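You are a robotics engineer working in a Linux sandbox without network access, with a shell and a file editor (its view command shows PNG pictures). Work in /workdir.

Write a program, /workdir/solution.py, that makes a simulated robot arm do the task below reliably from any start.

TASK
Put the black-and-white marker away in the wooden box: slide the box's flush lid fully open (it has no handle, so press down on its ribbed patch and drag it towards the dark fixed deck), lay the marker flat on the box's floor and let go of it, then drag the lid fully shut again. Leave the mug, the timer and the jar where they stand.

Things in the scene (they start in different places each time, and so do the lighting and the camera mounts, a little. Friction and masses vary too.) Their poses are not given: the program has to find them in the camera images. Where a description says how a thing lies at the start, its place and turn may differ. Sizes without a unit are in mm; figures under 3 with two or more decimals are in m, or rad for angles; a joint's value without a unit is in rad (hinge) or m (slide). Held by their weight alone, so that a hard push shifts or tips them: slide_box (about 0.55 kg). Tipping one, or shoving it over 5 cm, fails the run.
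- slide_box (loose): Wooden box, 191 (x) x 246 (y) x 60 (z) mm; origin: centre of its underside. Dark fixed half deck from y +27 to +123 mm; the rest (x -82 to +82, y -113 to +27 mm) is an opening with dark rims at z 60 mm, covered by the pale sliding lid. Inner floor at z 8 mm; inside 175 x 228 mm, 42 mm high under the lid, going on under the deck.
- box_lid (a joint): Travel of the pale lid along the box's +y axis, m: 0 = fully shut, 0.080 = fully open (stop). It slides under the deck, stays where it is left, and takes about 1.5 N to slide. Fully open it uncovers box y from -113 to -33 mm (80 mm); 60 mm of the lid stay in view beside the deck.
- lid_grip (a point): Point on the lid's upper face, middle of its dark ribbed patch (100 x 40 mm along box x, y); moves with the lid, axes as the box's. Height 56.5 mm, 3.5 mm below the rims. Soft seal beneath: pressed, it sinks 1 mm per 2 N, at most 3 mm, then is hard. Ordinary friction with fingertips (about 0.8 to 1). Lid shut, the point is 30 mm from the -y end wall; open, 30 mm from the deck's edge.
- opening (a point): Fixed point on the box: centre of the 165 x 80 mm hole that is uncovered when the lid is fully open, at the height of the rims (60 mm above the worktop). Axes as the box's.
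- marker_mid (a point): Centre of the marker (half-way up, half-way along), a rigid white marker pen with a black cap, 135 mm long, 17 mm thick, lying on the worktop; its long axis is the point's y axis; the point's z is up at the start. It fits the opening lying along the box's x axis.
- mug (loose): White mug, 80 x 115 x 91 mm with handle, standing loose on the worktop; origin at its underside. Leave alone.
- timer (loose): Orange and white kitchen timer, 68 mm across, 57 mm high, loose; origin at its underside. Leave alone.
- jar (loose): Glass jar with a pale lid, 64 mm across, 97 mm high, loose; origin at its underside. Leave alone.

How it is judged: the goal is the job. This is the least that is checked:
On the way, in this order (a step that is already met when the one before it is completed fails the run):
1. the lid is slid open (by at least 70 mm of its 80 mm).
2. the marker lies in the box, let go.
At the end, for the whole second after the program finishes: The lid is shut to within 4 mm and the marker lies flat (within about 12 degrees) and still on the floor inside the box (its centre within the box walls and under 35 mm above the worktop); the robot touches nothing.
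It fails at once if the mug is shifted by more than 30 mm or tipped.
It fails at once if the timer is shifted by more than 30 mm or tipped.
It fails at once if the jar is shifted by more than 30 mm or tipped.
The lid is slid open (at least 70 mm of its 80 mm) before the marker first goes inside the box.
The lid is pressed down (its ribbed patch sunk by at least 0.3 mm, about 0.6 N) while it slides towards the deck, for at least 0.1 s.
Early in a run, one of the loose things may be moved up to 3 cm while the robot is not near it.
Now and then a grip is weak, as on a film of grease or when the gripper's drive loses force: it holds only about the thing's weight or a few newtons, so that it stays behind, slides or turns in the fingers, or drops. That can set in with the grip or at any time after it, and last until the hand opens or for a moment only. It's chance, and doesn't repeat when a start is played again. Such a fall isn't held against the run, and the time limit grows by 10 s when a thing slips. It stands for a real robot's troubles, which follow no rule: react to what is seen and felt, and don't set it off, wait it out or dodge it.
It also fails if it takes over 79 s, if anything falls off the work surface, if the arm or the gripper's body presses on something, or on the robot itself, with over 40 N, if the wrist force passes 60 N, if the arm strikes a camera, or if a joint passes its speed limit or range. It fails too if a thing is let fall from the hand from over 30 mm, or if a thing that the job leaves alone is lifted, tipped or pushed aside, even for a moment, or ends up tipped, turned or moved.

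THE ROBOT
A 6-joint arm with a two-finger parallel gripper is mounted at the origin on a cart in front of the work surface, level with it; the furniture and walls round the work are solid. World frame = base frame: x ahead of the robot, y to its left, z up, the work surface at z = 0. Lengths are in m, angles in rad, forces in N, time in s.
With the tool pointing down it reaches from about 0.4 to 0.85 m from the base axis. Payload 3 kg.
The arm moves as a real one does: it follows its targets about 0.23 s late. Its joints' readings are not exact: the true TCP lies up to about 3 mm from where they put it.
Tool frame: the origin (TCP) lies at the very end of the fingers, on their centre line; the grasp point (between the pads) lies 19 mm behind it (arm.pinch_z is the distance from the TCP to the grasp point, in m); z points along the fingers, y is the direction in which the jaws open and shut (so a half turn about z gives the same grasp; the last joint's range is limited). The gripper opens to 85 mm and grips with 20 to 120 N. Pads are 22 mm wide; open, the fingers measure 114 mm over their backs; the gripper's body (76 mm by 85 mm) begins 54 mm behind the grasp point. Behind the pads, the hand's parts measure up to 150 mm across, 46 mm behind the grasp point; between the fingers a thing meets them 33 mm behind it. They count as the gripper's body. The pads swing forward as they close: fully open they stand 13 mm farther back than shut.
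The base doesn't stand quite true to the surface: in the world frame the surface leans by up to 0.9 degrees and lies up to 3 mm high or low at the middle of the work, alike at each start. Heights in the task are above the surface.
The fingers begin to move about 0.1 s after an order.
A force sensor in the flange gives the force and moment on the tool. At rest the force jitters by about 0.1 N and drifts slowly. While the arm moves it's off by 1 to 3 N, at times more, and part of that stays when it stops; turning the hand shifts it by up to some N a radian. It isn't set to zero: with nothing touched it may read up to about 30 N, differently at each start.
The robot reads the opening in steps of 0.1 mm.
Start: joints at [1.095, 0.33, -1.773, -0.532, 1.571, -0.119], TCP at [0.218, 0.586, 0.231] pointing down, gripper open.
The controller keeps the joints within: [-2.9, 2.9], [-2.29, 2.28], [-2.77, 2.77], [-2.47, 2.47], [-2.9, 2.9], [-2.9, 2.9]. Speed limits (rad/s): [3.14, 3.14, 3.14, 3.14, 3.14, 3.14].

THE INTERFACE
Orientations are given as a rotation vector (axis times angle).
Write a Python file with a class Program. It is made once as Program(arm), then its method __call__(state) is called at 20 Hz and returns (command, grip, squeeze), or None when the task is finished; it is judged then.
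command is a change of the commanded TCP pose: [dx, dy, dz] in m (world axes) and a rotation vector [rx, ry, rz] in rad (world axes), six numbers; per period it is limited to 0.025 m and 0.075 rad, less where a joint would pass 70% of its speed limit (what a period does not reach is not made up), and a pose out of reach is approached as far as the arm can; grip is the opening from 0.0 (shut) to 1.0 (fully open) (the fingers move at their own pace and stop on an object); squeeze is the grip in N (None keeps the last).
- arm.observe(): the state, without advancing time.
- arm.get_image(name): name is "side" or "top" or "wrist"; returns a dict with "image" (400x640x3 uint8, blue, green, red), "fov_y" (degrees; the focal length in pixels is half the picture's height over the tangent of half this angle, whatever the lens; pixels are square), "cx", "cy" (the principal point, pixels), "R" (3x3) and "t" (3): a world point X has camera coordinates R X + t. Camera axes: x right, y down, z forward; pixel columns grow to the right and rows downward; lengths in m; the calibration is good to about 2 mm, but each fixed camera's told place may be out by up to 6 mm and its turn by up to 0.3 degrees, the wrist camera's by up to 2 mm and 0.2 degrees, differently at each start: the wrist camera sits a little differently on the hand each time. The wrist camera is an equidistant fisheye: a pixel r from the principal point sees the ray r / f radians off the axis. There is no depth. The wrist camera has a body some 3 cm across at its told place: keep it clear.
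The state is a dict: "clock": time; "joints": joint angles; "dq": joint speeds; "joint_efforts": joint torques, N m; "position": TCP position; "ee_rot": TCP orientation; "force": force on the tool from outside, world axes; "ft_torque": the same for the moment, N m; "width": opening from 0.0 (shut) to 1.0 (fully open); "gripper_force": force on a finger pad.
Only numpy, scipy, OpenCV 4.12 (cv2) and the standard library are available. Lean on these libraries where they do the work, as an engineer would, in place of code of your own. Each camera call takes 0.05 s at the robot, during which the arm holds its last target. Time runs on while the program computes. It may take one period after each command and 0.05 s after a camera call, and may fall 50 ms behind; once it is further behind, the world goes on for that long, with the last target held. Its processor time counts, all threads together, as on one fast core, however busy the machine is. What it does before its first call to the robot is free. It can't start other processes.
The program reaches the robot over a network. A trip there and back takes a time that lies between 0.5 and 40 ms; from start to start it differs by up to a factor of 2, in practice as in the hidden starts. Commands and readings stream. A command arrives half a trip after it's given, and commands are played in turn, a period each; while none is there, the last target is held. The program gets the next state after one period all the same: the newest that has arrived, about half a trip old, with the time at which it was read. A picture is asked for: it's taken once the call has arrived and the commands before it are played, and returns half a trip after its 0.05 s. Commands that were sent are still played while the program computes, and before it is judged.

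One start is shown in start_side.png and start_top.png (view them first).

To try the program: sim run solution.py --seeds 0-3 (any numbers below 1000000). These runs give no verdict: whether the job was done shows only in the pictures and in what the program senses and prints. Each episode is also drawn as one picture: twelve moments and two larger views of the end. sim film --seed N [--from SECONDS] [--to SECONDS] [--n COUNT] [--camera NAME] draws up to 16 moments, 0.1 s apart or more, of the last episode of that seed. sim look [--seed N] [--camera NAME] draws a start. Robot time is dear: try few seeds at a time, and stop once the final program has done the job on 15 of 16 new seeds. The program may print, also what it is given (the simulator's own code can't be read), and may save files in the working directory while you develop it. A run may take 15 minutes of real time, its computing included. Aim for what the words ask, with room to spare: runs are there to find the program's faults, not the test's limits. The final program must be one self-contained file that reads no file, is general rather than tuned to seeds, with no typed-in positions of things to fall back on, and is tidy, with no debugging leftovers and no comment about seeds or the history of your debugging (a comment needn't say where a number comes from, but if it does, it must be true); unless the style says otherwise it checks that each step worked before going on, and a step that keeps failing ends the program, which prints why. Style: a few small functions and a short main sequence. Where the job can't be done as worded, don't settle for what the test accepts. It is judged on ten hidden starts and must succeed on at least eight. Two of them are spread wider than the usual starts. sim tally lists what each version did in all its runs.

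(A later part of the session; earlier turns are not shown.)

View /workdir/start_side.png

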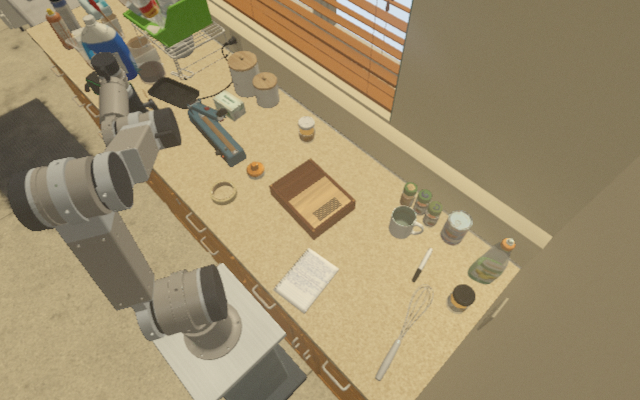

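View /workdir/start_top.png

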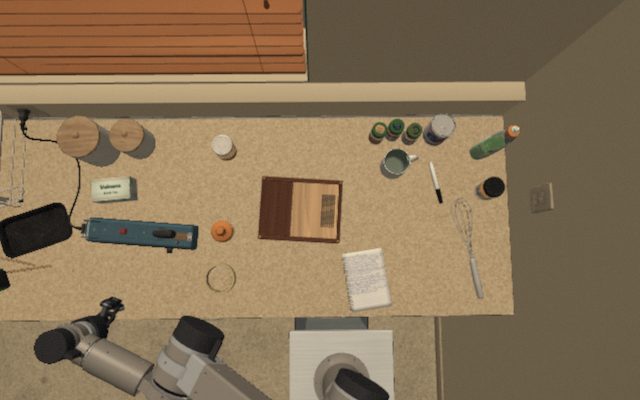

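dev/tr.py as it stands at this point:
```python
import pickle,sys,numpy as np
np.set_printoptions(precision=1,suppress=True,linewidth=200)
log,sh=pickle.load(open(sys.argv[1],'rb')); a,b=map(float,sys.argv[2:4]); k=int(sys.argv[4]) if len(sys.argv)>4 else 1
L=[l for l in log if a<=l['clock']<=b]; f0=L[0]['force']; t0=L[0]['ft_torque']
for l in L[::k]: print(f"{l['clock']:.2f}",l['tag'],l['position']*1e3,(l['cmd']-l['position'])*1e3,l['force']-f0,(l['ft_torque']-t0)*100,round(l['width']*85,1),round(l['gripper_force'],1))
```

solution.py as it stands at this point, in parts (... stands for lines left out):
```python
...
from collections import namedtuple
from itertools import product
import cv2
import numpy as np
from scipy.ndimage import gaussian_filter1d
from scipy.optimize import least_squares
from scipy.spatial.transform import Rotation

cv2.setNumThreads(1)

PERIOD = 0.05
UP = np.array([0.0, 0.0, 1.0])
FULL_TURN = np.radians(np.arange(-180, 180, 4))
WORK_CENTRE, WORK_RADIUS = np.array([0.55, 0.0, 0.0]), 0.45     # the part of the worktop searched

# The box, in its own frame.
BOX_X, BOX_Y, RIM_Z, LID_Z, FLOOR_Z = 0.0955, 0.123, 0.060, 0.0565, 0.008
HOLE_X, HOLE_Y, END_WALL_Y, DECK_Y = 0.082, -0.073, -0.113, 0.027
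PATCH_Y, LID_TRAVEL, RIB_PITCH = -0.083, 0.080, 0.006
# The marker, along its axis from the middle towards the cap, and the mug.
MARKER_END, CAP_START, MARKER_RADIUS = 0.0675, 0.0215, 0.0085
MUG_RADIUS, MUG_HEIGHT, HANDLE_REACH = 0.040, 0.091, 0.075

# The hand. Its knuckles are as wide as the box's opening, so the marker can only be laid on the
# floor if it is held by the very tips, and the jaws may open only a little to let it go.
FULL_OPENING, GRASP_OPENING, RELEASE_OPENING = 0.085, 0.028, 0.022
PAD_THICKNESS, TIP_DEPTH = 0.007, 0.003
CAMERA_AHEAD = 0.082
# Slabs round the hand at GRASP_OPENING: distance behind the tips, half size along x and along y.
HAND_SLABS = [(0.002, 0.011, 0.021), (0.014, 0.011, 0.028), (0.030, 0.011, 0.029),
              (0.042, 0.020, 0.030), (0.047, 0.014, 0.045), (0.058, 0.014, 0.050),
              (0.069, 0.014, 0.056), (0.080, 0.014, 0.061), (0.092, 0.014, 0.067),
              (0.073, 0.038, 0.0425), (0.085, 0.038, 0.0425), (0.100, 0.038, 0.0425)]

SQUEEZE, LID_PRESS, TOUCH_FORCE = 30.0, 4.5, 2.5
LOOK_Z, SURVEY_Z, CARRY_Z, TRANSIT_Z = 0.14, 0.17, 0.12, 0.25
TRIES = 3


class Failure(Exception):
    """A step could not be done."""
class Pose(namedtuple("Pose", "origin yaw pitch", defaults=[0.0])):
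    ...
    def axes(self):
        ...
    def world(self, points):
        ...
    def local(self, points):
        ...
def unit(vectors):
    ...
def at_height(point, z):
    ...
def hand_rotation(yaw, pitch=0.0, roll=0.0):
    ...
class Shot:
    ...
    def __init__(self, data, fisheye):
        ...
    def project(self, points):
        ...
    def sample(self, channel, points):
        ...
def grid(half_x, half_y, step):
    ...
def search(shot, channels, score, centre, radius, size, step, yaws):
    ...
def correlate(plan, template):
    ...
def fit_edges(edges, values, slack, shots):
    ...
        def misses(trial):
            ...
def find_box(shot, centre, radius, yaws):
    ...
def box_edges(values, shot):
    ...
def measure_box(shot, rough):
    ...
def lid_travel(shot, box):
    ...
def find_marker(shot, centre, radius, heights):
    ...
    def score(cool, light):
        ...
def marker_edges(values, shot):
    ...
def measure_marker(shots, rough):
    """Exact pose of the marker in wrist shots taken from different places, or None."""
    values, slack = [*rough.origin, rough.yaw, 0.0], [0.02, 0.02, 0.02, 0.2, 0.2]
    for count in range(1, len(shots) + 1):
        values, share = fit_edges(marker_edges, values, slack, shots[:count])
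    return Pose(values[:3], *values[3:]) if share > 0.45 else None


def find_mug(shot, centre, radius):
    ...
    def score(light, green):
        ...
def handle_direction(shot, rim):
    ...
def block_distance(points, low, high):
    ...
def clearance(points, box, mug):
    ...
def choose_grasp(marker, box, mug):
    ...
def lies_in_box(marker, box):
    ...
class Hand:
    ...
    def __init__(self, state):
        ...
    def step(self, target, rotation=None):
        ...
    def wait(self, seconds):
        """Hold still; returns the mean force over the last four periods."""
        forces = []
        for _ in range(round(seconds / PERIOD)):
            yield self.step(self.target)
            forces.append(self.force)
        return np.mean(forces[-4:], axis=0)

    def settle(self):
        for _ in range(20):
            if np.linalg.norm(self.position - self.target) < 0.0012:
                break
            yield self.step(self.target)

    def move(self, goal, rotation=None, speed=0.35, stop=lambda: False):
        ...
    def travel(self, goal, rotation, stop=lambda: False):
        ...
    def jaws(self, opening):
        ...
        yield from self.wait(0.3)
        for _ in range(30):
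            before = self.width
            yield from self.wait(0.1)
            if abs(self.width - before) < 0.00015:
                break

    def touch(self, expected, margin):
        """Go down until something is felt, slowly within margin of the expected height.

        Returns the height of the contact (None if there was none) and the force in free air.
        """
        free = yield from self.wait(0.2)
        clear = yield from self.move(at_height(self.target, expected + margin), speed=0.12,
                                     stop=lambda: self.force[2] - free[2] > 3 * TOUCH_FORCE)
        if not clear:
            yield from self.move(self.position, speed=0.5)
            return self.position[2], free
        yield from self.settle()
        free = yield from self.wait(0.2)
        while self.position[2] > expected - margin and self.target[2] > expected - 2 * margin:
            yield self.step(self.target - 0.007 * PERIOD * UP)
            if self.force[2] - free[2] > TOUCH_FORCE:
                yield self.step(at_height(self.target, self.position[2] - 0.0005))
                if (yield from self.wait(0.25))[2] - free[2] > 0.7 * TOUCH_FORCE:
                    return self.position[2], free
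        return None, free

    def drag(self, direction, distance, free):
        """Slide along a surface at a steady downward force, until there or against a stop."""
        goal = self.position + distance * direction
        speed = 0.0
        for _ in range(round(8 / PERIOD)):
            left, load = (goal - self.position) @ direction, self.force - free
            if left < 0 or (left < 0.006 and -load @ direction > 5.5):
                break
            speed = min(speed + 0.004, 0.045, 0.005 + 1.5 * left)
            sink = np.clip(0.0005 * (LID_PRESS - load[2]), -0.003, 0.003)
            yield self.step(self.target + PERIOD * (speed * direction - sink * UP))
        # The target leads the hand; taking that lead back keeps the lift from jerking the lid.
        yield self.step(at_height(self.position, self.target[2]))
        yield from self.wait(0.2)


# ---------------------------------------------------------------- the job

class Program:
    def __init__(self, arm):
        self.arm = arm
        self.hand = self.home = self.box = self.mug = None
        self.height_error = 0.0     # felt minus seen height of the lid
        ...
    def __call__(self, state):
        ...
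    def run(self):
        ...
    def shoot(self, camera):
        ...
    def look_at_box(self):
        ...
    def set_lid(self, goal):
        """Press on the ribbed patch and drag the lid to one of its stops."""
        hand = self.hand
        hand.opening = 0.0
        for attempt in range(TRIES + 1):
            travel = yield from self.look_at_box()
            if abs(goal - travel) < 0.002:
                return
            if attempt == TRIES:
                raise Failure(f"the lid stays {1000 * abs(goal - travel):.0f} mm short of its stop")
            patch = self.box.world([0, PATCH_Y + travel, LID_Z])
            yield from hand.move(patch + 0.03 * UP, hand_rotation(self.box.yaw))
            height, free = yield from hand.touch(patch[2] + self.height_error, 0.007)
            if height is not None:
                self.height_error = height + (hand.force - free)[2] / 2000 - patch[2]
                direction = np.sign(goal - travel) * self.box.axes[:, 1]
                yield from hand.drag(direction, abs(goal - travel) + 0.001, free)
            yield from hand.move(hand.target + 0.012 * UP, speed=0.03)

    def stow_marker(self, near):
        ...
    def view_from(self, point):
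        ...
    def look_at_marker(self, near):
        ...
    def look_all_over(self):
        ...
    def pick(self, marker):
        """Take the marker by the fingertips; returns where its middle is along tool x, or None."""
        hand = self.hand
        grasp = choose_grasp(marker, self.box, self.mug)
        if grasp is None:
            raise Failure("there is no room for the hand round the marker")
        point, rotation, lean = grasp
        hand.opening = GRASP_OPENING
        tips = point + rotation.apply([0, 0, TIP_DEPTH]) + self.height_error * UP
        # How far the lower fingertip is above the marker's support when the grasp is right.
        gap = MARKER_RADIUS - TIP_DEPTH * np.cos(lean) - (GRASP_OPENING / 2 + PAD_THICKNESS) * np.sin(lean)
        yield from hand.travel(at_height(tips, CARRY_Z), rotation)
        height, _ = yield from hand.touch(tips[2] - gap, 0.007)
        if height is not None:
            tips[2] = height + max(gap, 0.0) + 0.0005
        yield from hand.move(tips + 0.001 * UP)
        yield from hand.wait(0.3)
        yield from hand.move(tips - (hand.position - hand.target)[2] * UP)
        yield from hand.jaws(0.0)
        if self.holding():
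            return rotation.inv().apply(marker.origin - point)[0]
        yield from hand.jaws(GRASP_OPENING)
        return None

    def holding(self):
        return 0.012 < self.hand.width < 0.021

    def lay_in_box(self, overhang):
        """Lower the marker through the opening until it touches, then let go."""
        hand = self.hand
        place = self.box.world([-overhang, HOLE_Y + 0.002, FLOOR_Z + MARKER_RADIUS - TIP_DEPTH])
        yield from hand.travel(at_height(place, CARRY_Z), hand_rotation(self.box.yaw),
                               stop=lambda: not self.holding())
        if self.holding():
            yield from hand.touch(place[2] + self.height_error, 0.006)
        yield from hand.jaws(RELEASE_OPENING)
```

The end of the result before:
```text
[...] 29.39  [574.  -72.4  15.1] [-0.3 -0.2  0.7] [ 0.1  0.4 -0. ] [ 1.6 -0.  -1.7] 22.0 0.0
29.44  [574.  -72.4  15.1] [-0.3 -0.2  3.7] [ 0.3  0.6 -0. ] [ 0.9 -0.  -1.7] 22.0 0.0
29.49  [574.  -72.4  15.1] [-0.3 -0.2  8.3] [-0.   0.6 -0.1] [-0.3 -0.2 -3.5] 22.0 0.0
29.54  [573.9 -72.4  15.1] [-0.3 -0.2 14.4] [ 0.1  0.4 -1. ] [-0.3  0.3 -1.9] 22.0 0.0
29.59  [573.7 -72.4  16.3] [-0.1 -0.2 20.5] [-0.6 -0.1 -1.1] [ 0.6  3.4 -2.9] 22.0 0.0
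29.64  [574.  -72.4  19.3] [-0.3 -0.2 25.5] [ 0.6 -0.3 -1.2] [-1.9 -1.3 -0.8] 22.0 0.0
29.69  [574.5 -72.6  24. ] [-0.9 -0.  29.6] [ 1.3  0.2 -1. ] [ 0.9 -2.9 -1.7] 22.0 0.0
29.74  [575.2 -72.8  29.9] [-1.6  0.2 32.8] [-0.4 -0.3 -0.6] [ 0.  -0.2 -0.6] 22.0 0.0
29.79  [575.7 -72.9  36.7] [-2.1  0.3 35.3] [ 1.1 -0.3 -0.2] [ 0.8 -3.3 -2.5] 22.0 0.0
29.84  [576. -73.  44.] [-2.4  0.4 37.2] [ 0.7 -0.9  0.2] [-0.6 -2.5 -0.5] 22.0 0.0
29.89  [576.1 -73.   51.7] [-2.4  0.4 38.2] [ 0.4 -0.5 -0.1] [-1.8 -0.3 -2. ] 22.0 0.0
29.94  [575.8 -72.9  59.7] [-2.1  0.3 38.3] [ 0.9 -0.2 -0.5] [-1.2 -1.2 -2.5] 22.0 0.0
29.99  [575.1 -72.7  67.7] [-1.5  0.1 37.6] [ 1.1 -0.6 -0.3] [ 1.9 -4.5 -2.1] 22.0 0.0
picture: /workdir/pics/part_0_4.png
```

```bash
cd /workdir; python3 - <<'E'
s=open('solution.py').read()
a=s.index("    def touch("); b=s.index("    def drag(")
s=s[:a]+'''    def creep_down(self, height, stop=lambda: False):
        """Sink slowly to a height, which the arm meets more exactly this way than by a move."""
        while self.position[2] > height + CREEP_SPEED * ARM_LAG and self.target[2] > height - 0.005:
            if stop():
                return False
            yield self.step(self.target - CREEP_SPEED * PERIOD * UP)
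        return True

    def touch(self, expected, margin=0.005):
        """Go down until something is felt, slowly within margin of the expected height.

        Returns the height of the contact (None if there was none) and the force in free air.
        """
        free = yield from self.wait(0.2)
        clear = yield from self.move(at_height(self.target, expected + margin), speed=0.12,
                                     stop=lambda: self.force[2] - free[2] > 3 * TOUCH_FORCE)
        if clear:
            yield from self.settle()
            free = yield from self.wait(0.2)
            clear = yield from self.creep_down(expected - margin,
                                               lambda: self.force[2] - free[2] > TOUCH_FORCE)
        if clear:
            return None, free
        height = self.position[2]
        yield from self.move(at_height(self.target, height), seconds=0.0)
        return height, free

'''+s[b:]
s=s.replace("yield from self.move(at_height(self.target, height), seconds=0.0)","yield from self.halt()")
s=s.replace('''    def settle(self):''','''    def halt(self):
        """Take back the lead that the target has over the hand."""
        here = self.position
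        for _ in range(int(np.linalg.norm(here - self.target) / MAX_STEP) + 1):
            gap = here - self.target
            yield self.step(self.target + gap * min(1, MAX_STEP / (np.linalg.norm(gap) + 1e-9)))

    def settle(self):''')
s=s.replace("PERIOD = 0.05\n","PERIOD, MAX_STEP, ARM_LAG, CREEP_SPEED = 0.05, 0.02, 0.23, 0.005\n")
s=s.replace("hand.touch(patch[2] + self.height_error, 0.007)","hand.touch(patch[2] + self.height_error, 0.006)")
s=s.replace("self.height_error = height + (hand.force - free)[2] / 2000 - patch[2]\n","self.height_error = height + TOUCH_FORCE / SEAL_STIFFNESS - patch[2]\n                yield from hand.creep_down(height - 0.001)\n")
s=s.replace("PATCH_Y, LID_TRAVEL, RIB_PITCH = -0.083, 0.080, 0.006","PATCH_Y, LID_TRAVEL, RIB_PITCH, SEAL_STIFFNESS = -0.083, 0.080, 0.006, 2000.0")
s=s.replace("hand.touch(tips[2] - gap, 0.007)","hand.touch(tips[2] - gap)")
s=s.replace('''        yield from hand.move(tips + 0.001 * UP)
        yield from hand.wait(0.3)
        yield from hand.move(tips - (hand.position - hand.target)[2] * UP)
''','''        yield from hand.move(tips + 0.003 * UP)
        yield from hand.wait(0.4)
        yield from hand.creep_down(tips[2])
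        yield from hand.wait(0.25)
''')
s=s.replace("hand.touch(place[2] + self.height_error, 0.006)","hand.touch(place[2] + self.height_error)")
s=s.replace("    return Pose(values[:3], *values[3:]) if share > 0.45 else None","    pitch = values[4] if abs(values[4]) > 0.12 else 0.0      # anything less is a level marker\n    return Pose(values[:3], values[3], pitch) if share > 0.45 else None")
open('solution.py','w').write(s)
E
cat solution.py dev/wrap.py > dev/run.py; sim run dev/run.py --seeds 16; sim run dev/run.py --seeds 44
```

```text
seed 16: ran (61.5 s, 0.42 s of it while the program computed)
  peaks (forces smoothed over 0.04 s; joint_speed as a share of its limit): {'wrist_N': 10.49, 'joint_speed': 0.47}
  printed:
    4.8 measure_box P([627.2  88.5  -0.8] 9.4 0.0)
    4.8 lid_travel 0.0038
    8.9 touch exp 55.7 got 54.6 F [-1.2 -0.7  2.9] peak [1.5 1.2 3.9]
    11.7 drag want 77.2 did 78.1 Fz min 2.9 med 4.5 peak [5.5 4.7 9.5]
    14.0 measure_box P([627.3  88.4  -0.7] 9.4 0.0)
    14.0 lid_travel 0.0805
    17.0 measure_marker P([ 589.6 -188.5   10.7] -92.7 0.0)
    17.0 choose_grasp ([ 0.5887 -0.2085  0.0107], [  87.    0. -165.], 0.2618)
    23.2 touch exp 7.8 got 6.2 F [-2.6  2.5  7.6] peak [2.4 1.9 7.7]
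    24.5 jaws w 14.8 z 8.8 F [ 0.1 -0.3 -6.2] peak [1.4 1.1 6.2]
    31.5 touch exp 12.9 got 12.8 F [0.5 0.2 1.9] peak [1.  1.1 3.7]
    31.9 jaws w 21.9 z 12.8 F [0.1 1.9 0.1] peak [0.6 2.  0.8]
    35.2 measure_marker P([638.1  16.6  17.2] -172.4 0.0)
    36.5 measure_box P([627.1  88.4  -0.5] 9.3 0.0)
    36.5 lid_travel 0.0805
    40.7 touch exp 56.1 got 54.0 F [-1.3 -0.8  3.2] peak [1.8 1.2 2.7]
    43.5 drag want 81.5 did 82.6 Fz min 0.9 med 3.5 peak [3.4 3.6 5.1]
    45.6 measure_box P([627.   88.4  -0.6] 9.3 0.0)
    45.6 lid_travel 0.0110
    49.5 touch exp 55.1 got 54.7 F [-2.2 -0.3  2.8] peak [1.7 1.  2.9]
    50.8 drag want 12.0 did 13.3 Fz min 1.0 med 2.6 peak [2.5 2.5 3.1]
    53.0 measure_box P([627.   88.4  -0.6] 9.3 0.0)
    53.0 lid_travel 0.0020
    57.0 touch exp 56.0 got 54.6 F [-0.7 -1.1  3.1] peak [1.1 1.1 3.5]
    58.0 drag want 3.0 did 4.0 Fz min 2.5 med 3.2 peak [2.4 2.5 4. ]
    60.1 measure_box P([627.   88.4  -0.6] 9.3 0.0)
    60.1 lid_travel 0.0000
    The marker is in the box and the lid is shut.
    /workdir/dev/logs/4.700.pkl
seed 16 drawn, picture: /workdir/pics/film_4_16.png
1 run
seed 44: ran (54.84 s, 0.4 s of it while the program computed)
  peaks (forces smoothed over 0.04 s; joint_speed as a share of its limit): {'wrist_N': 20.84, 'joint_speed': 0.34}
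  printed:
    5.0 measure_box P([611.9  21.6   0.6] 16.3 0.0)
    5.0 lid_travel 0.0008
    9.1 touch exp 57.1 got 55.3 F [-1.1 -0.8  3.2] peak [1.7 2.  2. ]
    11.9 drag want 80.2 did 81.4 Fz min -0.1 med 3.5 peak [6.4 2.7 8.9]
    14.3 measure_box P([611.8  21.6   0.5] 16.3 0.0)
    14.3 lid_travel 0.0578
    18.4 touch exp 56.4 got 54.7 F [-1.8  0.7  3.3] peak [1.2 1.3 3.4]
    20.0 drag want 23.2 did 24.3 Fz min 3.1 med 5.3 peak [ 6.2  5.2 10. ]
    22.3 measure_box P([611.9  21.4   0.3] 16.3 0.0)
    22.3 lid_travel 0.0803
    25.2 measure_marker P([ 551.3 -324.5   12.1] -32.2 0.0)
    25.2 choose_grasp ([ 0.5513 -0.3245  0.0121], [-32.   0. 180.], 0.0000)
    31.0 touch exp 2.5 got 1.6 F [-9.   5.9 14. ] peak [ 9.5  5.6 14.6]
    33.2 jaws w 14.0 z 6.7 F [ 0.5 -0.3  1.1] peak [1.2 0.7 4.7]
    39.8 touch exp 12.7 got 12.5 F [-2.   2.1  6.7] peak [2.  1.5 5.6]
    40.2 jaws w 22.0 z 12.4 F [ 1.8  0.1 -5.3] peak [2.1 0.4 5.5]
    43.3 measure_marker P([632.4 -44.8  17.7] 16.8 0.0)
    44.6 measure_box P([611.8  21.5   0.4] 16.3 0.0)
    44.6 lid_travel 0.0803
    48.5 touch exp 55.8 got 54.1 F [-1.7 -0.2  2.9] peak [1.8 1.  3.5]
    51.3 drag want 81.2 did 82.3 Fz min 1.5 med 3.6 peak [4.9 4.7 5.7]
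    53.5 measure_box P([611.7  21.7   0.6] 16.3 0.0)
    53.5 lid_travel -0.0003
    The marker is in the box and the lid is shut.
    /workdir/dev/logs/5.896.pkl
seed 44 drawn, picture: /workdir/pics/film_5_44.png
1 run
```

```bash
cd /workdir; python3 dev/tr.py dev/logs/5.896.pkl 8.4 12.4 2; echo; python3 dev/tr.py dev/logs/4.700.pkl 40 44.2 2; echo;  python3 dev/tr.py dev/logs/4.700.pkl 22.8 25 2;echo;  python3 dev/tr.py dev/logs/4.700.pkl 30.6 32.8 2
```

View /workdir/pics/film_4_16.png

```text
8.44 touch [634.7 -56.9  58.3] [ 0.2 -0.5 -1.4] [0. 0. 0.] [0. 0. 0.] 0.0 0.0
8.54 touch [634.7 -56.9  57.8] [ 0.2 -0.5 -1.5] [ 0.4 -0.3 -0.4] [-2.2  0.1  0.6] 0.0 0.0
8.64 touch [634.7 -56.9  57.3] [ 0.1 -0.5 -1.5] [ 0.4  0.3 -0.2] [-2.1 -0.1  3.6] 0.0 0.0
8.74 touch [634.8 -56.9  56.9] [ 0.1 -0.5 -1.5] [-0.   0.5 -1. ] [-5.   0.1  1.2] 0.0 0.0
8.84 touch [634.8 -56.9  56.4] [ 0.1 -0.5 -1.5] [ 0.3  0.6 -0.9] [-6.9  2.7  1.5] 0.0 0.1
8.94 touch [634.8 -56.9  55.9] [ 0.1 -0.4 -1.6] [-0.   0.2  0. ] [-6.6  9.  -1.4] 0.0 0.5
9.04 touch [634.8 -56.9  55.5] [ 0.  -0.4 -1.6] [-1.   0.2  1. ] [-8.6 19.9  1.7] 0.0 0.9
9.14 touch [634.9 -56.9  55. ] [-0.   0.   0.2] [-1.2 -0.2  2.4] [-13.9  27.6   2.7] 0.0 1.4
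9.24 drag [634.9 -57.   54.9] [-0.2  0.6  0.3] [-1.9  0.1  2.9] [-12.3  27.3   2. ] 0.0 1.5
9.34 drag [634.9 -56.9  54.9] [-0.6  1.9  0.3] [-1.9  0.1  2.7] [-12.4  30.3   1. ] 0.0 1.5
9.44 drag [634.9 -57.   54.9] [-1.2  4.   0.2] [-1.7  0.2  2.6] [-13.1  28.8   0.8] 0.0 1.5
9.54 drag [634.2 -56.8  54.4] [-1.4  6.8  0.7] [ 2.6 -0.1  3.6] [-12.4 -64.    2.6] 0.0 2.0
9.64 drag [633.2 -56.2  53.6] [-1.4  9.8  1.5] [ 4.9 -0.7  5.8] [-11.8 -88.4   1. ] 0.0 2.7
9.74 drag [632.4 -53.3  53. ] [-1.8 11.1  2.2] [ 3.8 -0.8  8.1] [-10.3 -87.9   4.7] 0.0 4.4
9.84 drag [631.4 -49.8  53.1] [-2.1 12.   2.3] [ 4.1 -0.4  7.6] [ -9.1 -89.2   3.5] 0.0 3.7
9.94 drag [630.2 -45.8  53.1] [-2.2 12.4  2.5] [ 5.2 -1.   5.8] [ -8.6 -98.6   1.4] 0.0 3.2
10.04 drag [629.  -41.7  53.2] [-2.3 12.5  2.5] [ 5.2 -0.8  5.1] [  -4.2 -106.1    4.5] 0.0 2.9
10.14 drag [627.8 -37.4  53.3] [-2.3 12.6  2.4] [ 6.3 -0.   5.3] [  -5.1 -110.6    1. ] 0.0 2.8
10.24 drag [626.5 -33.1  53.3] [-2.3 12.6  2.4] [ 4.3 -0.7  4.8] [  -9.1 -101.8    7. ] 0.0 2.7
10.34 drag [625.3 -28.8  53.4] [-2.3 12.6  2.4] [5.1 0.  4.4] [  -6.8 -105.7    3.1] 0.0 2.6
10.44 drag [624.  -24.5  53.4] [-2.3 12.6  2.5] [ 4.6 -0.3  4.3] [ -9.6 -99.3   5. ] 0.0 2.6
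10.54 drag [622.7 -20.2  53.4] [-2.3 12.6  2.5] [4.5 0.5 4.6] [ -8.9 -94.1   3.4] 0.0 2.5
10.64 drag [621.4 -15.6  53.6] [-2.2 12.4  2.4] [ 4.1 -0.7  4.6] [-11.6 -86.6   3.9] 0.0 2.3
10.74 drag [620.1 -10.7  54.3] [-2.1 11.8  1.7] [ 3.4 -1.3  2.2] [-24.3 -53.    2.4] 0.0 1.6
10.84 drag [618.7  -5.5  54.8] [-2.1 10.9  1.1] [ 0.3 -1.8  2.3] [-29.5 -11.1   1.5] 0.0 1.1
10.94 drag [617.6  -0.5  55.3] [-2.1 10.   0.5] [ 0.6 -1.   0.9] [-25.6  -4.   -0.1] 0.0 0.7
11.04 drag [616.5   4.3  55.6] [-2.   8.6  0.1] [-0.7 -1.   0.7] [-12.1  -2.    2.6] 0.0 0.3
11.14 drag [615.5   8.4  55.8] [-1.8  7.1 -0.3] [-0.6 -1.  -0.6] [-9.  -3.   4.4] 0.0 0.1
11.24 drag [614.6  11.9  55.9] [-1.5  5.7 -0.6] [-0.3 -0.4 -0.7] [-5.4 -1.5  1.6] 0.0 0.1
11.34 drag [613.9  14.7  55.8] [-1.2  4.4 -0.8] [-1.2 -0.2 -0.4] [-3.1  1.2  4.2] 0.0 0.1
11.44 drag [613.3  16.9  55.7] [-1.   3.4 -0.9] [-0.3  0.1  0.1] [-4.4 -1.1  2.2] 0.0 0.1
11.54 drag [612.9  18.6  55.6] [-0.8  2.6 -1. ] [ 0.2 -0.4 -0.3] [-10.   -2.1   1.6] 0.0 0.2
11.64 drag [612.5  19.9  55.5] [-0.7  2.  -1. ] [ 0.2 -0.8 -0.9] [-13.   -1.4   0.7] 0.0 0.3
11.74 drag [612.3  20.9  55.4] [ 0.1 -0.5 -1. ] [ 0.1 -0.4 -0. ] [-16.1  -3.9   1.4] 0.0 0.4
11.84 drag [612.2  21.2  55.4] [ 0.2 -0.8 -1.1] [ 0.2 -1.   0.3] [-14.5   4.7   0.5] 0.0 0.4
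11.94 drag [612.2  21.2  55.4] [ 0.2 -0.8 -1.1] [ 0.1 -0.7  0.2] [-14.8   4.2   0.8] 0.0 0.4
12.04  [612.2  21.2  55.4] [ 0.2 -0.8 -0.3] [ 0.1 -1.1  0.3] [-14.    4.5   1. ] 0.0 0.4
12.14  [612.2  21.2  55.4] [ 0.2 -0.8  1.7] [ 0.5 -1.3  0.5] [-13.2   3.8  -0.6] 0.0 0.4
12.24  [612.4  21.2  55.8] [ 0.  -0.8  3.9] [ 0.4 -0.5 -0.3] [-0.5  1.   0.4] 0.0 0.0
12.34  [613.2  21.1  58.4] [-0.8 -0.7  4. ] [ 0.1  0.3 -0.6] [-6.1 -2.3  3.1] 0.0 0.0

40.02 touch [627.6  85.9  57.1] [-0.1  0.  -1.7] [0. 0. 0.] [0. 0. 0.] 0.0 0.0
40.12 touch [627.6  85.9  56.6] [-0.1  0.  -1.7] [ 0.6 -0.3  0.4] [-2.4 -1.   1.3] 0.0 0.0
40.22 touch [627.6  85.9  56.1] [-0.1  0.  -1.7] [ 0.2 -0.5  0. ] [-4.6 -2.   0.1] 0.0 0.0
40.32 touch [627.6  85.9  55.6] [-0.1  0.  -1.7] [-0.1  0.1  0.6] [-2.6 -1.4 -1.4] 0.0 0.0
40.42 touch [627.6  85.9  55.1] [-0.1  0.  -1.7] [-0.1 -0.9  1. ] [-6.7  1.7  0.1] 0.0 0.2
40.52 touch [627.7  85.9  54.7] [-0.1  0.  -1.8] [-0.5 -1.3  1.4] [-14.6  10.8   0.8] 0.0 0.6
40.62 touch [627.7  85.9  54.2] [-0.1  0.  -1.8] [-0.5 -1.1  1.7] [-17.9  15.4   1.2] 0.0 1.1
40.72 touch [627.7  85.9  53.7] [-0.   0.   0.2] [-1.2 -1.6  3.1] [-24.4  26.4  -2.3] 0.0 1.5
40.82 drag [627.7  85.9  53.5] [ 0.1 -0.6  0.4] [-1.3 -2.1  3.4] [-31.4  25.6   3.3] 0.0 1.6
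40.92 drag [627.7  85.9  53.6] [ 0.3 -2.   0.3] [-1.3 -2.   3.6] [-30.2  26.7   2.6] 0.0 1.6
41.02 drag [627.7  85.9  53.5] [ 0.7 -4.1  0.3] [-1.  -2.1  3.3] [-30.3  26.8   2.1] 0.0 1.6
41.12 drag [627.7  85.9  53.6] [ 1.1 -7.1  0.2] [-1.1 -2.3  3.2] [-29.7  25.7   0.4] 0.0 1.6
41.22 drag [627.7  85.8  53.5] [  1.8 -10.7   0.1] [-2.1  0.3  3.1] [11.9 35.  -0. ] -0.0 1.6
41.32 drag [628.1  83.1  53.6] [  2.1 -12.4   0.1] [-1.4  1.3  3.3] [29.1 22.7 -2.3] -0.0 1.6
41.42 drag [628.7  78.3  53.6] [  2.2 -12.1  -0. ] [-0.1  1.5  3. ] [ 33.4 -13.9  -3. ] -0.0 1.6
41.52 drag [629.3  73.2  53.5] [  2.3 -11.4  -0.1] [2.3 1.7 3.5] [ 40.7 -49.2   2. ] -0.0 1.7
41.62 drag [629.4  68.2  53.1] [  3.  -10.8   0.4] [2.6 1.4 3.7] [ 38.5 -70.   -1. ] -0.0 2.2
41.72 drag [629.9  63.4  53. ] [  3.2 -10.5   0.4] [1.9 2.8 4.4] [ 42.1 -44.   -1.3] -0.0 2.2
41.82 drag [631.   58.7  53.4] [  2.8 -10.3  -0.1] [-3.2  1.2  3.7] [23.4 47.4 -2.6] -0.0 1.9
41.92 drag [632.2  54.2  54. ] [  2.3 -10.1  -0.7] [-2.4  0.9  2.4] [22.4 37.7 -1.7] -0.0 1.4
42.02 drag [633.6  50.   54.8] [  1.7 -10.4  -1.6] [-0.1  0.6  1.5] [20.7  2.5  0.8] -0.0 0.7
42.12 drag [634.7  45.5  55.2] [  1.3 -10.3  -2.2] [-0.6  0.9  0.9] [13.4  1.7 -0.5] -0.0 0.4
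42.22 drag [635.4  41.1  54.6] [  1.4 -10.4  -1.7] [-0.6  1.6  1.4] [29.9  4.2 -0.7] -0.0 1.0
42.32 drag [636.1  36.7  54.2] [  1.4 -10.4  -1.4] [-0.8  1.2  2.4] [28.9 10.9 -2.2] -0.0 1.4
42.42 drag [636.8  32.3  53.8] [  1.4 -10.4  -1.2] [-0.7  1.3  3.1] [28.7 12.4  1.1] -0.0 1.7
42.52 drag [637.5  27.8  53.6] [  1.4 -10.3  -1. ] [-0.5  1.   3. ] [29.4 12.8 -0.2] -0.0 1.9
42.62 drag [638.2  23.4  53.4] [ 1.3 -9.5 -0.9] [-0.8  1.   4.5] [23.4 16.4  0.8] -0.0 2.1
42.72 drag [638.9  19.2  53.3] [ 1.1 -8.4 -0.8] [-1.1  1.1  4.7] [27.6 19.5  0.9] -0.0 2.3
42.82 drag [639.5  15.5  53.2] [ 1.  -7.  -0.7] [-1.6  0.8  4. ] [24.5 17.5 -2. ] -0.0 2.4
42.92 drag [640.   12.3  53.2] [ 0.8 -5.8 -0.7] [-0.9  0.7  4.6] [26.  17.1  0.4] -0.0 2.4
43.02 drag [640.4   9.8  53.1] [ 0.6 -4.6 -0.7] [-0.8  1.4  4.2] [29.3 17.4 -1.7] -0.0 2.5
43.12 drag [640.7   7.7  53.1] [ 0.4 -3.6 -0.7] [-0.4  0.8  4.4] [25.5 13.6  3.2] -0.0 2.5
43.22 drag [641.    6.1  53.1] [ 0.3 -2.8 -0.6] [-1.7  1.7  4.7] [28.5 19.7 -2.1] -0.0 2.5
43.32 drag [641.2   4.9  53.1] [-0.1  0.6 -0.6] [-1.1  1.7  4.6] [29.8 18.4 -0.6] -0.0 2.6
43.42 drag [641.3   4.4  53.1] [-0.2  1.  -0.6] [-1.3  1.2  4.9] [23.2 23.8 -2. ] -0.0 2.6
43.52 drag [641.3   4.4  53.1] [-0.2  1.  -0.6] [-1.3  1.   5. ] [21.6 21.9  0.3] -0.0 2.6
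43.62  [641.2   4.4  53.1] [-0.2  1.   0.2] [-1.4  1.   4.9] [21.6 22.2  0.3] -0.0 2.6
43.72  [641.3   4.4  53.1] [-0.2  1.   2.1] [-1.5  1.3  5.1] [22.6 22.3 -1.1] -0.0 2.6
43.82  [640.9   4.5  52.7] [0.2 1.  5.1] [ 4.3 -0.7  5.6] [ -9.7 -87.4   1. ] -0.0 3.0
43.92  [640.7   4.5  52.4] [0.4 1.  8.1] [ 6.6 -0.9  9. ] [ -12.6 -126.    -1.6] 0.0 4.6
44.02  [640.2   4.5  53.1] [0.9 0.9 9.8] [ 4.6 -0.3  4.8] [  1.1 -94.    0.9] 0.0 2.5
44.12  [639.8   4.6  55.1] [1.3 0.9 9.2] [ 0.4 -0.1 -0. ] [  7.  -23.4   0.2] -0.0 0.7

22.82 touch [ 587.9 -208.4    7.8] [ 0.  -0.1 -1.7] [0. 0. 0.] [0. 0. 0.] 27.9 0.0
22.92 touch [ 587.9 -208.4    7.3] [ 0.  -0.  -1.7] [-0.2 -0.2  0. ] [0.  0.1 0.3] 27.9 0.0
23.02 touch [ 587.9 -208.4    6.8] [ 0.  -0.  -1.7] [-0.3 -0.2  0.6] [-0.7  2.  -0.9] 27.9 0.0
23.12 touch [ 587.9 -208.4    6.3] [-0.  -0.  -1.8] [-0.4 -0.1  2.4] [-0.8  7.6  0.6] 27.9 0.8
23.22 touch [ 588.1 -208.5    6.1] [-0.1  0.   0.1] [-2.6  1.8  8.4] [31.3 75.3 -3.8] 27.9 3.7
23.32  [ 588.1 -208.5    6. ] [-0.2  0.1  2. ] [-3.7  2.2  9.9] [ 46.5 103.8  -6.1] 27.9 4.5
23.42  [ 588.1 -208.5    6. ] [-0.2  0.1  3.9] [-3.6  2.3  9.7] [ 45.8 103.4  -4.8] 27.9 4.5
23.52  [ 588.1 -208.5    6. ] [-0.2  0.1  3.9] [-3.9  2.2 10.1] [ 44.6 104.5  -4.3] 27.9 4.5
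23.62  [ 588.1 -208.5    6. ] [-0.2  0.1  3.9] [-3.4  2.3 10.2] [ 46.  103.4  -3.5] 27.9 4.5
23.72  [ 588.1 -208.5    6. ] [-0.2  0.1  3.9] [-3.4  2.3 10. ] [ 46.5 104.4  -5. ] 27.9 4.5
23.82  [ 588.1 -208.5    6. ] [-0.2  0.1  3.9] [-3.9  2.2 10.2] [ 45.3 102.2  -4.8] 27.9 4.5
23.92  [ 588.1 -208.5    6. ] [-0.2  0.1  3.9] [-3.5  2.1  9.8] [ 47.1 102.4  -6.2] 27.9 4.5
24.02  [ 588.  -208.4    6.1] [-0.1 -0.   3.8] [-1.1  0.2  7.1] [16.  42.  -0.6] 27.9 3.1
24.12 jaws [ 588.  -208.4    6.2] [-0.1 -0.   3.7] [-0.6  0.1  5.7] [ 7.1 29.2  0.8] 27.9 2.5
24.22 jaws [ 587.9 -208.4    6.1] [ 0.  -0.   3.7] [ 0.9 -0.7  1. ] [-4.  -7.   1.9] 23.3 0.2
24.32 jaws [ 587.4 -208.2    6.8] [ 0.5 -0.2  3. ] [ 0.4 -0.7 -0.1] [-4.4 -3.3  0.6] 14.8 29.6
24.42 jaws [ 587.6 -208.3    8.2] [ 0.3 -0.2  1.6] [ 0.2  0.3 -0.2] [ 1.6 -0.8  0.9] 14.8 29.6
24.52  [ 587.8 -208.3    9.2] [ 0.2 -0.1  1.6] [-0.5 -0.4 -0.7] [-0.8  0.8  0.5] 14.8 29.6
24.62  [ 587.8 -208.4   10. ] [ 0.2 -0.1  8. ] [-0.5 -0.3 -0.2] [-1.4  0.3  1.4] 14.8 29.6
24.72  [ 587.6 -208.3   12.6] [ 0.3 -0.2 18.1] [ 1.3 -0.4 -0.5] [-2.9 -6.5  3. ] 14.8 29.6
24.82  [ 587.1 -208.    18.8] [ 0.9 -0.4 28. ] [ 0.3 -0.3 -1.2] [ 1.  -3.1  2.2] 14.8 29.6
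24.92  [ 585.9 -207.5   28.9] [ 2.1 -1.  36.1] [-0.2 -0.4 -0.7] [-1.1 -1.6  0.2] 14.8 29.6

30.62 touch [618.9  15.4  16.7] [ 0.2 -0.3 -1.5] [0. 0. 0.] [0. 0. 0.] 14.8 29.6
30.72 touch [619.2  15.4  16.4] [-0.1 -0.2 -1.7] [0.9 0.4 0.1] [-1.4 -3.9  4. ] 14.8 29.6
30.82 touch [619.4  15.3  16. ] [-0.3 -0.2 -1.9] [ 0.6  0.2 -0. ] [ 0.1 -0.5  2.4] 14.8 29.6
30.92 touch [619.3  15.4  15.5] [-0.2 -0.2 -1.8] [ 0.5 -0.1 -0.2] [-1.7 -2.5  4.1] 14.8 29.6
31.02 touch [619.2  15.4  14.9] [-0.1 -0.2 -1.8] [1.4 0.1 0.4] [-1.4 -2.9  4.6] 14.8 29.6
31.12 touch [619.1  15.4  14.4] [-0.1 -0.2 -1.7] [0.9 0.7 0.3] [ 0.7 -1.6  2.6] 14.8 29.6
31.22 touch [619.1  15.4  13.8] [ 0.  -0.2 -1.6] [0.5 0.3 0.4] [-1.7  1.1  3.6] 14.8 29.6
31.32 touch [619.   15.4  13.3] [ 0.1 -0.3 -1.6] [0.4 0.8 0.3] [0.2 1.1 0. ] 14.8 29.6
31.42 touch [618.9  15.4  12.8] [ 0.1 -0.3 -1.6] [-0.1  0.4  3.4] [-0.4 11.   1.6] 14.8 29.9
31.52 jaws [619.5  15.3  12.7] [-0.6  0.1  0. ] [1.  0.7 2.6] [1.8 6.8 3.3] 14.8 29.9
31.62 jaws [619.5  15.3  12.8] [-0.6  0.1 -0. ] [1.3 0.9 1. ] [ 0.5 -6.3  2.6] 19.5 0.0
31.72 jaws [619.5  15.4  12.8] [-0.6 -0.  -0. ] [1.5 2.5 1.7] [19.3 -2.7  6.4] 21.9 0.0
31.82 jaws [619.5  15.4  12.7] [-0.6 -0.   0. ] [1.4 2.4 1.7] [20.  -2.9  5.4] 21.9 0.0
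31.92  [619.5  15.4  12.7] [-0.6 -0.   1. ] [1.2 2.5 1.7] [19.1 -1.   5. ] 21.9 0.0
32.02  [619.5  15.4  12.8] [-0.6 -0.   7.9] [1.3 2.4 1.7] [18.1 -4.9  5.4] 21.9 0.0
32.12  [619.9  15.3  14.7] [-1.   0.  18.2] [ 0.   0.6 -0.2] [ 3.4 -0.7  0.1] 22.0 0.0
32.22  [620.6  15.3  22. ] [-1.7  0.1 26.8] [ 0.9  0.4 -0.5] [ 4.3 -0.4  0.4] 22.0 0.0
32.32  [621.7  15.2  34. ] [-2.8  0.2 32.4] [1.4 0.7 0.6] [ 2.8 -6.8 -0.6] 22.0 0.0
32.42  [621.7  15.2  48.1] [-2.7  0.2 35.9] [ 1.3  1.1 -1.2] [ 3.4 -5.1  2.8] 22.0 0.0
32.52  [621.2  15.2  63.6] [-2.3  0.2 36.1] [-0.1  1.3 -0.8] [ 2.7 -2.5 -0.7] 22.0 0.0
32.62  [619.6  15.4  78.7] [-0.6  0.  33.4] [0.2 1.1 0.3] [ 3.6 -5.3  3.4] 22.0 0.0
32.72  [617.5  15.6  92. ] [ 1.4 -0.2 27. ] [ 0.7  0.9 -0.7] [ 3.8 -3.5  4.1] 22.0 0.0
```

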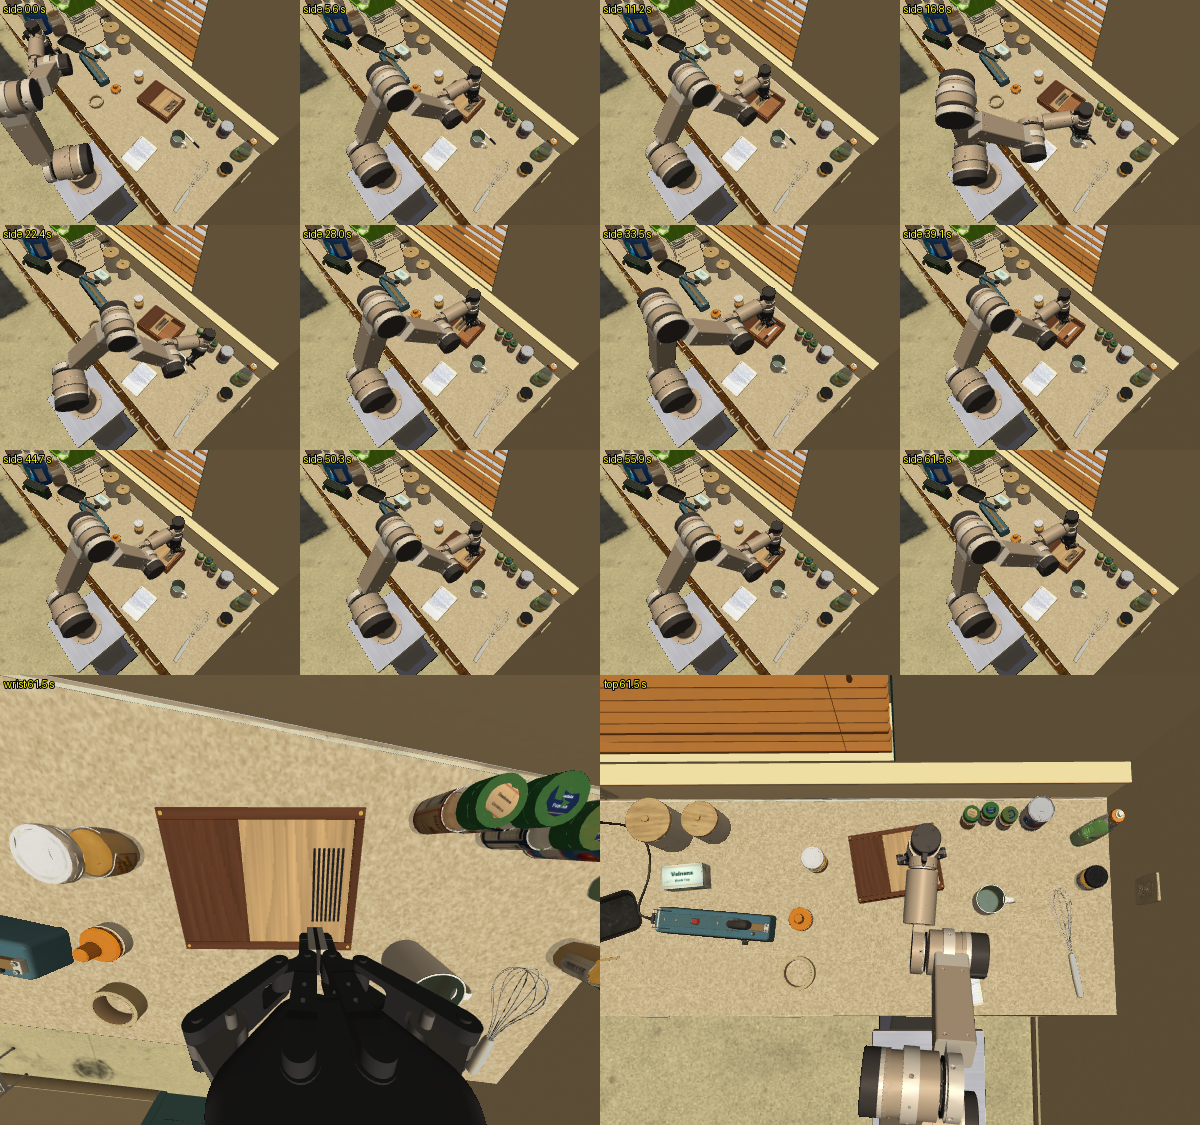

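```bash
cd /workdir; python3 - <<'E'
s=open('solution.py').read()
a=s.index("    def drag("); b=s.index("# ---------------------------------------------------------------- the job")
s=s[:a]+'''    def drag(self, direction, distance, free):
        """Slide the shut fingertips along, pressing down, until there or against a stop."""
        goal = self.position + distance * direction
        speed = 0.0
        for _ in range(round(8 / PERIOD)):
            left, press = (goal - self.position) @ direction, 2 * self.state["gripper_force"]
            if left < 0 or (left < 0.005 and (free - self.force) @ direction > 6.0):
                break
            speed = min(speed + 0.004, 0.045, 0.005 + 1.5 * left, 0.015 * press)
            sink = 0.0015 * max(LID_PRESS - press, 0) - 0.0004 * max(press - 2 * LID_PRESS, 0)
            yield self.step(self.target + PERIOD * (speed * direction - sink * UP))
        yield from self.halt()
        yield from self.wait(0.2)


'''+s[b:]
s=s.replace("yield from hand.creep_down(height - 0.001)\n","yield from hand.move(hand.target - 0.002 * UP)\n")
s=s.replace("30.0, 4.5, 2.5","30.0, 5.0, 2.5")
s=s.replace("0.085, 0.028, 0.022","0.085, 0.028, 0.021")
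s=s.replace("HOLE_Y + 0.002,","HOLE_Y + 0.0045,")
s=s.replace("0.012 < self.hand.width","0.009 < self.hand.width")
s=s.replace('''        yield from hand.move(tips + 0.003 * UP)
        yield from hand.wait(0.4)
''','''        yield from hand.move(tips + 0.007 * UP)       # far enough to overcome the joints' friction
        yield from hand.wait(0.2)
        yield from hand.move(tips + 0.003 * UP)
        yield from hand.wait(0.2)
''')
s=s.replace("abs(goal - travel) + 0.001, free","abs(goal - travel) + 0.0015, free")
open('solution.py','w').write(s)
E
cat solution.py dev/wrap.py > dev/run.py; sim run dev/run.py --seeds 29-32
```

```text
seed 29: ran (49.84 s, 0.45 s of it while the program computed)
  peaks (forces smoothed over 0.04 s; joint_speed as a share of its limit): {'wrist_N': 32.37, 'joint_speed': 0.49}
  printed:
    4.8 measure_box P([634.1  59.7  -0.7] -10.7 0.0)
    4.8 lid_travel 0.0057
    8.9 touch exp 55.8 got 54.4 F [-2.1  1.2  3.5] peak [2.2 1.6 4.3]
    11.8 drag want 75.8 did 75.2 Fz min 3.6 med 5.2 peak [ 6.8  6.  15.8]
    14.1 measure_box P([634.1  59.6  -0.8] -10.7 0.0)
    14.1 lid_travel 0.0800
    17.2 measure_marker P([ 586.5 -263.4   11.5] -71.2 0.0)
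    17.2 choose_grasp ([ 0.5929 -0.2824  0.0115], [109.   0. 165.], 0.2618)
    24.4 touch exp 8.4 got 6.1 F [-5.1  2.9  8.4] peak [5.5 2.  8.2]
    26.6 jaws w 13.1 z 6.5 F [-0.4  0.2  0.7] peak [0.5 0.6 0.8]
    34.4 touch exp 12.6 got 13.4 F [-2.1  0.9  6.7] peak [1.9 1.8 6.8]
    34.8 jaws w 21.0 z 13.3 F [ 1.6 -0.7 -6.6] peak [1.7 1.  6.7]
    38.0 measure_marker P([619.2  -4.7  16.3] 170.6 0.0)
    39.3 measure_box P([634.   59.6  -0.7] -10.7 0.0)
    39.3 lid_travel 0.0800
    43.4 touch exp 55.7 got 54.3 F [-2.5 -1.   2.7] peak [2.7 1.3 3.6]
    46.4 drag want 81.5 did 80.2 Fz min 3.1 med 10.0 peak [ 9.4  6.4 33.1]
    48.5 measure_box P([634.   59.6  -0.7] -10.7 0.0)
    48.5 lid_travel 0.0000
    The marker is in the box and the lid is shut.
    /workdir/dev/logs/5.872.pkl
seed 30: ran (46.46 s, 0.47 s of it while the program computed)
  peaks (forces smoothed over 0.04 s; joint_speed as a share of its limit): {'wrist_N': 32.7, 'joint_speed': 0.25}
  printed:
    4.8 measure_box P([630.7 105.7  -2.5] 3.2 0.0)
    4.8 lid_travel 0.0010
    8.5 touch exp 54.0 got 54.5 F [-0.9 -1.1  3.2] peak [1.2 1.5 4.2]
    11.4 drag want 80.5 did 80.8 Fz min 3.5 med 5.6 peak [ 9.5  7.7 11.2]
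    13.7 measure_box P([630.  105.8  -2.6] 3.2 0.0)
    13.7 lid_travel 0.0805
    16.4 measure_marker P([ 591.9 -157.2    9.2] 167.9 0.0)
    16.4 choose_grasp ([ 0.5822 -0.1551  0.0092], [-12.   0. 172.], 0.1396)
    22.1 touch exp 5.5 got 2.6 F [-6.4  3.  10.9] peak [ 6.1  3.4 11.7]
    24.3 jaws w 14.0 z 5.7 F [-0.9  0.5  2.6] peak [0.9 0.8 2.8]
    30.6 touch exp 12.8 got 12.8 F [-0.6  0.6  4.7] peak [1.4 1.2 3.9]
    31.0 jaws w 21.0 z 12.7 F [ 1.  -0.4 -4.3] peak [1.  0.7 4.6]
    34.3 measure_marker P([634.9  38.2  15.4] -177.7 0.0)
    35.5 measure_box P([630.1 105.9  -2.6] 3.2 0.0)
    35.5 lid_travel 0.0805
    39.9 touch exp 55.7 got 53.6 F [-2.6 -1.2  2.9] peak [1.6 1.1 3. ]
    43.0 drag want 82.0 did 82.8 Fz min 3.1 med 5.8 peak [11.3  5.9 31.9]
    45.1 measure_box P([630.  105.9  -2.4] 3.2 0.0)
    45.1 lid_travel 0.0003
    The marker is in the box and the lid is shut.
    /workdir/dev/logs/2.157.pkl
seed 31: ran (48.71 s, 0.42 s of it while the program computed)
  peaks (forces smoothed over 0.04 s; joint_speed as a share of its limit): {'wrist_N': 29.59, 'joint_speed': 0.23}
  printed:
    4.8 measure_box P([648.2  86.9  -2.2] 2.7 0.0)
    4.8 lid_travel 0.0003
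    8.7 touch exp 54.3 got 54.4 F [-2.7 -0.7  2.8] peak [2.4 1.5 3. ]
    11.6 drag want 81.2 did 81.1 Fz min 2.8 med 4.8 peak [ 9.2  8.  11.5]
    13.9 measure_box P([647.1  87.4  -2. ] 2.6 0.0)
    13.9 lid_travel 0.0808
    17.4 measure_marker P([ 391.3 -306.6   11.1] -169.0 0.0)
    17.4 choose_grasp ([ 0.3913 -0.3066  0.0111], [ 11.   0. 180.], 0.0000)
    23.3 touch exp 4.0 got 1.0 F [-4.3  3.2 10. ] peak [4.3 3.3 9.7]
    25.6 jaws w 14.1 z 6.9 F [0.1 0.  1.5] peak [0.3 0.3 1.5]
    32.7 touch exp 12.8 got 12.9 F [-1.2 -0.2  5.4] peak [1.2 2.3 5.2]
    33.1 jaws w 21.0 z 12.8 F [ 0.4 -0.1 -4.7] peak [1.  0.2 4.7]
    36.6 measure_marker P([651.2  17.3  15.5] -178.0 0.0)
    37.8 measure_box P([647.2  87.4  -1.9] 2.7 0.0)
    37.8 lid_travel 0.0805
    42.1 touch exp 55.9 got 53.8 F [-1.7 -0.9  3.7] peak [2.1 1.3 4.4]
    45.2 drag want 82.0 did 81.1 Fz min 3.9 med 8.4 peak [14.1  8.4 26.4]
    47.3 measure_box P([647.7  86.9  -2. ] 2.8 0.0)
    47.3 lid_travel 0.0010
    The marker is in the box and the lid is shut.
    /workdir/dev/logs/8.287.pkl
seed 32: ran (46.8 s, 0.6 s of it while the program computed)
  peaks (forces smoothed over 0.04 s; joint_speed as a share of its limit): {'wrist_N': 25.18, 'joint_speed': 0.5}
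  printed:
    5.1 measure_box P([571.8 -36.3   0. ] -6.2 0.0)
    5.1 lid_travel 0.0035
    9.1 touch exp 56.5 got 55.6 F [-1.  -0.3  3.2] peak [2.  2.2 2.6]
    12.0 drag want 78.0 did 77.7 Fz min 3.8 med 9.7 peak [ 4.5  8.5 12.9]
    14.3 measure_box P([571.6 -35.    0. ] -6.2 0.0)
    14.3 lid_travel 0.0803
    17.4 measure_marker P([ 397.4 -322.2    7.9] -137.8 0.0)
    17.4 choose_grasp ([ 0.3974 -0.3222  0.0079], [ 42.   0. 180.], 0.0000)
    22.6 touch exp -0.3 got 1.1 F [-7.5  7.2 16. ] peak [ 7.3  7.9 15.9]
    24.9 jaws w 14.1 z 7.0 F [-0.   0.3  2.5] peak [0.7 0.9 2.5]
    31.3 touch exp 13.9 got 13.5 F [-2.2  0.1  7. ] peak [1.4 2.  7.5]
    31.7 jaws w 21.0 z 13.5 F [ 1.5 -0.1 -7.6] peak [1.7 0.5 7.7]
    34.8 measure_marker P([ 564.8 -102.7   17.9] 173.0 0.0)
    36.1 measure_box P([571.7 -35.    0.1] -6.2 0.0)
    36.1 lid_travel 0.0803
    40.2 touch exp 56.9 got 55.2 F [-1.3 -0.2  3. ] peak [1.7 1.2 2.4]
    43.3 drag want 81.8 did 81.2 Fz min 3.2 med 7.5 peak [12.6  7.  16.5]
    45.4 measure_box P([571.3 -35.   -0. ] -6.3 0.0)
    45.4 lid_travel 0.0008
    The marker is in the box and the lid is shut.
    /workdir/dev/logs/3.593.pkl
seed 29 drawn, picture: /workdir/pics/film_9_29.png
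seed 30 drawn, picture: /workdir/pics/film_9_30.png
seed 31 drawn, picture: /workdir/pics/film_9_31.png
seed 32 drawn, picture: /workdir/pics/film_9_32.png
4 run
```

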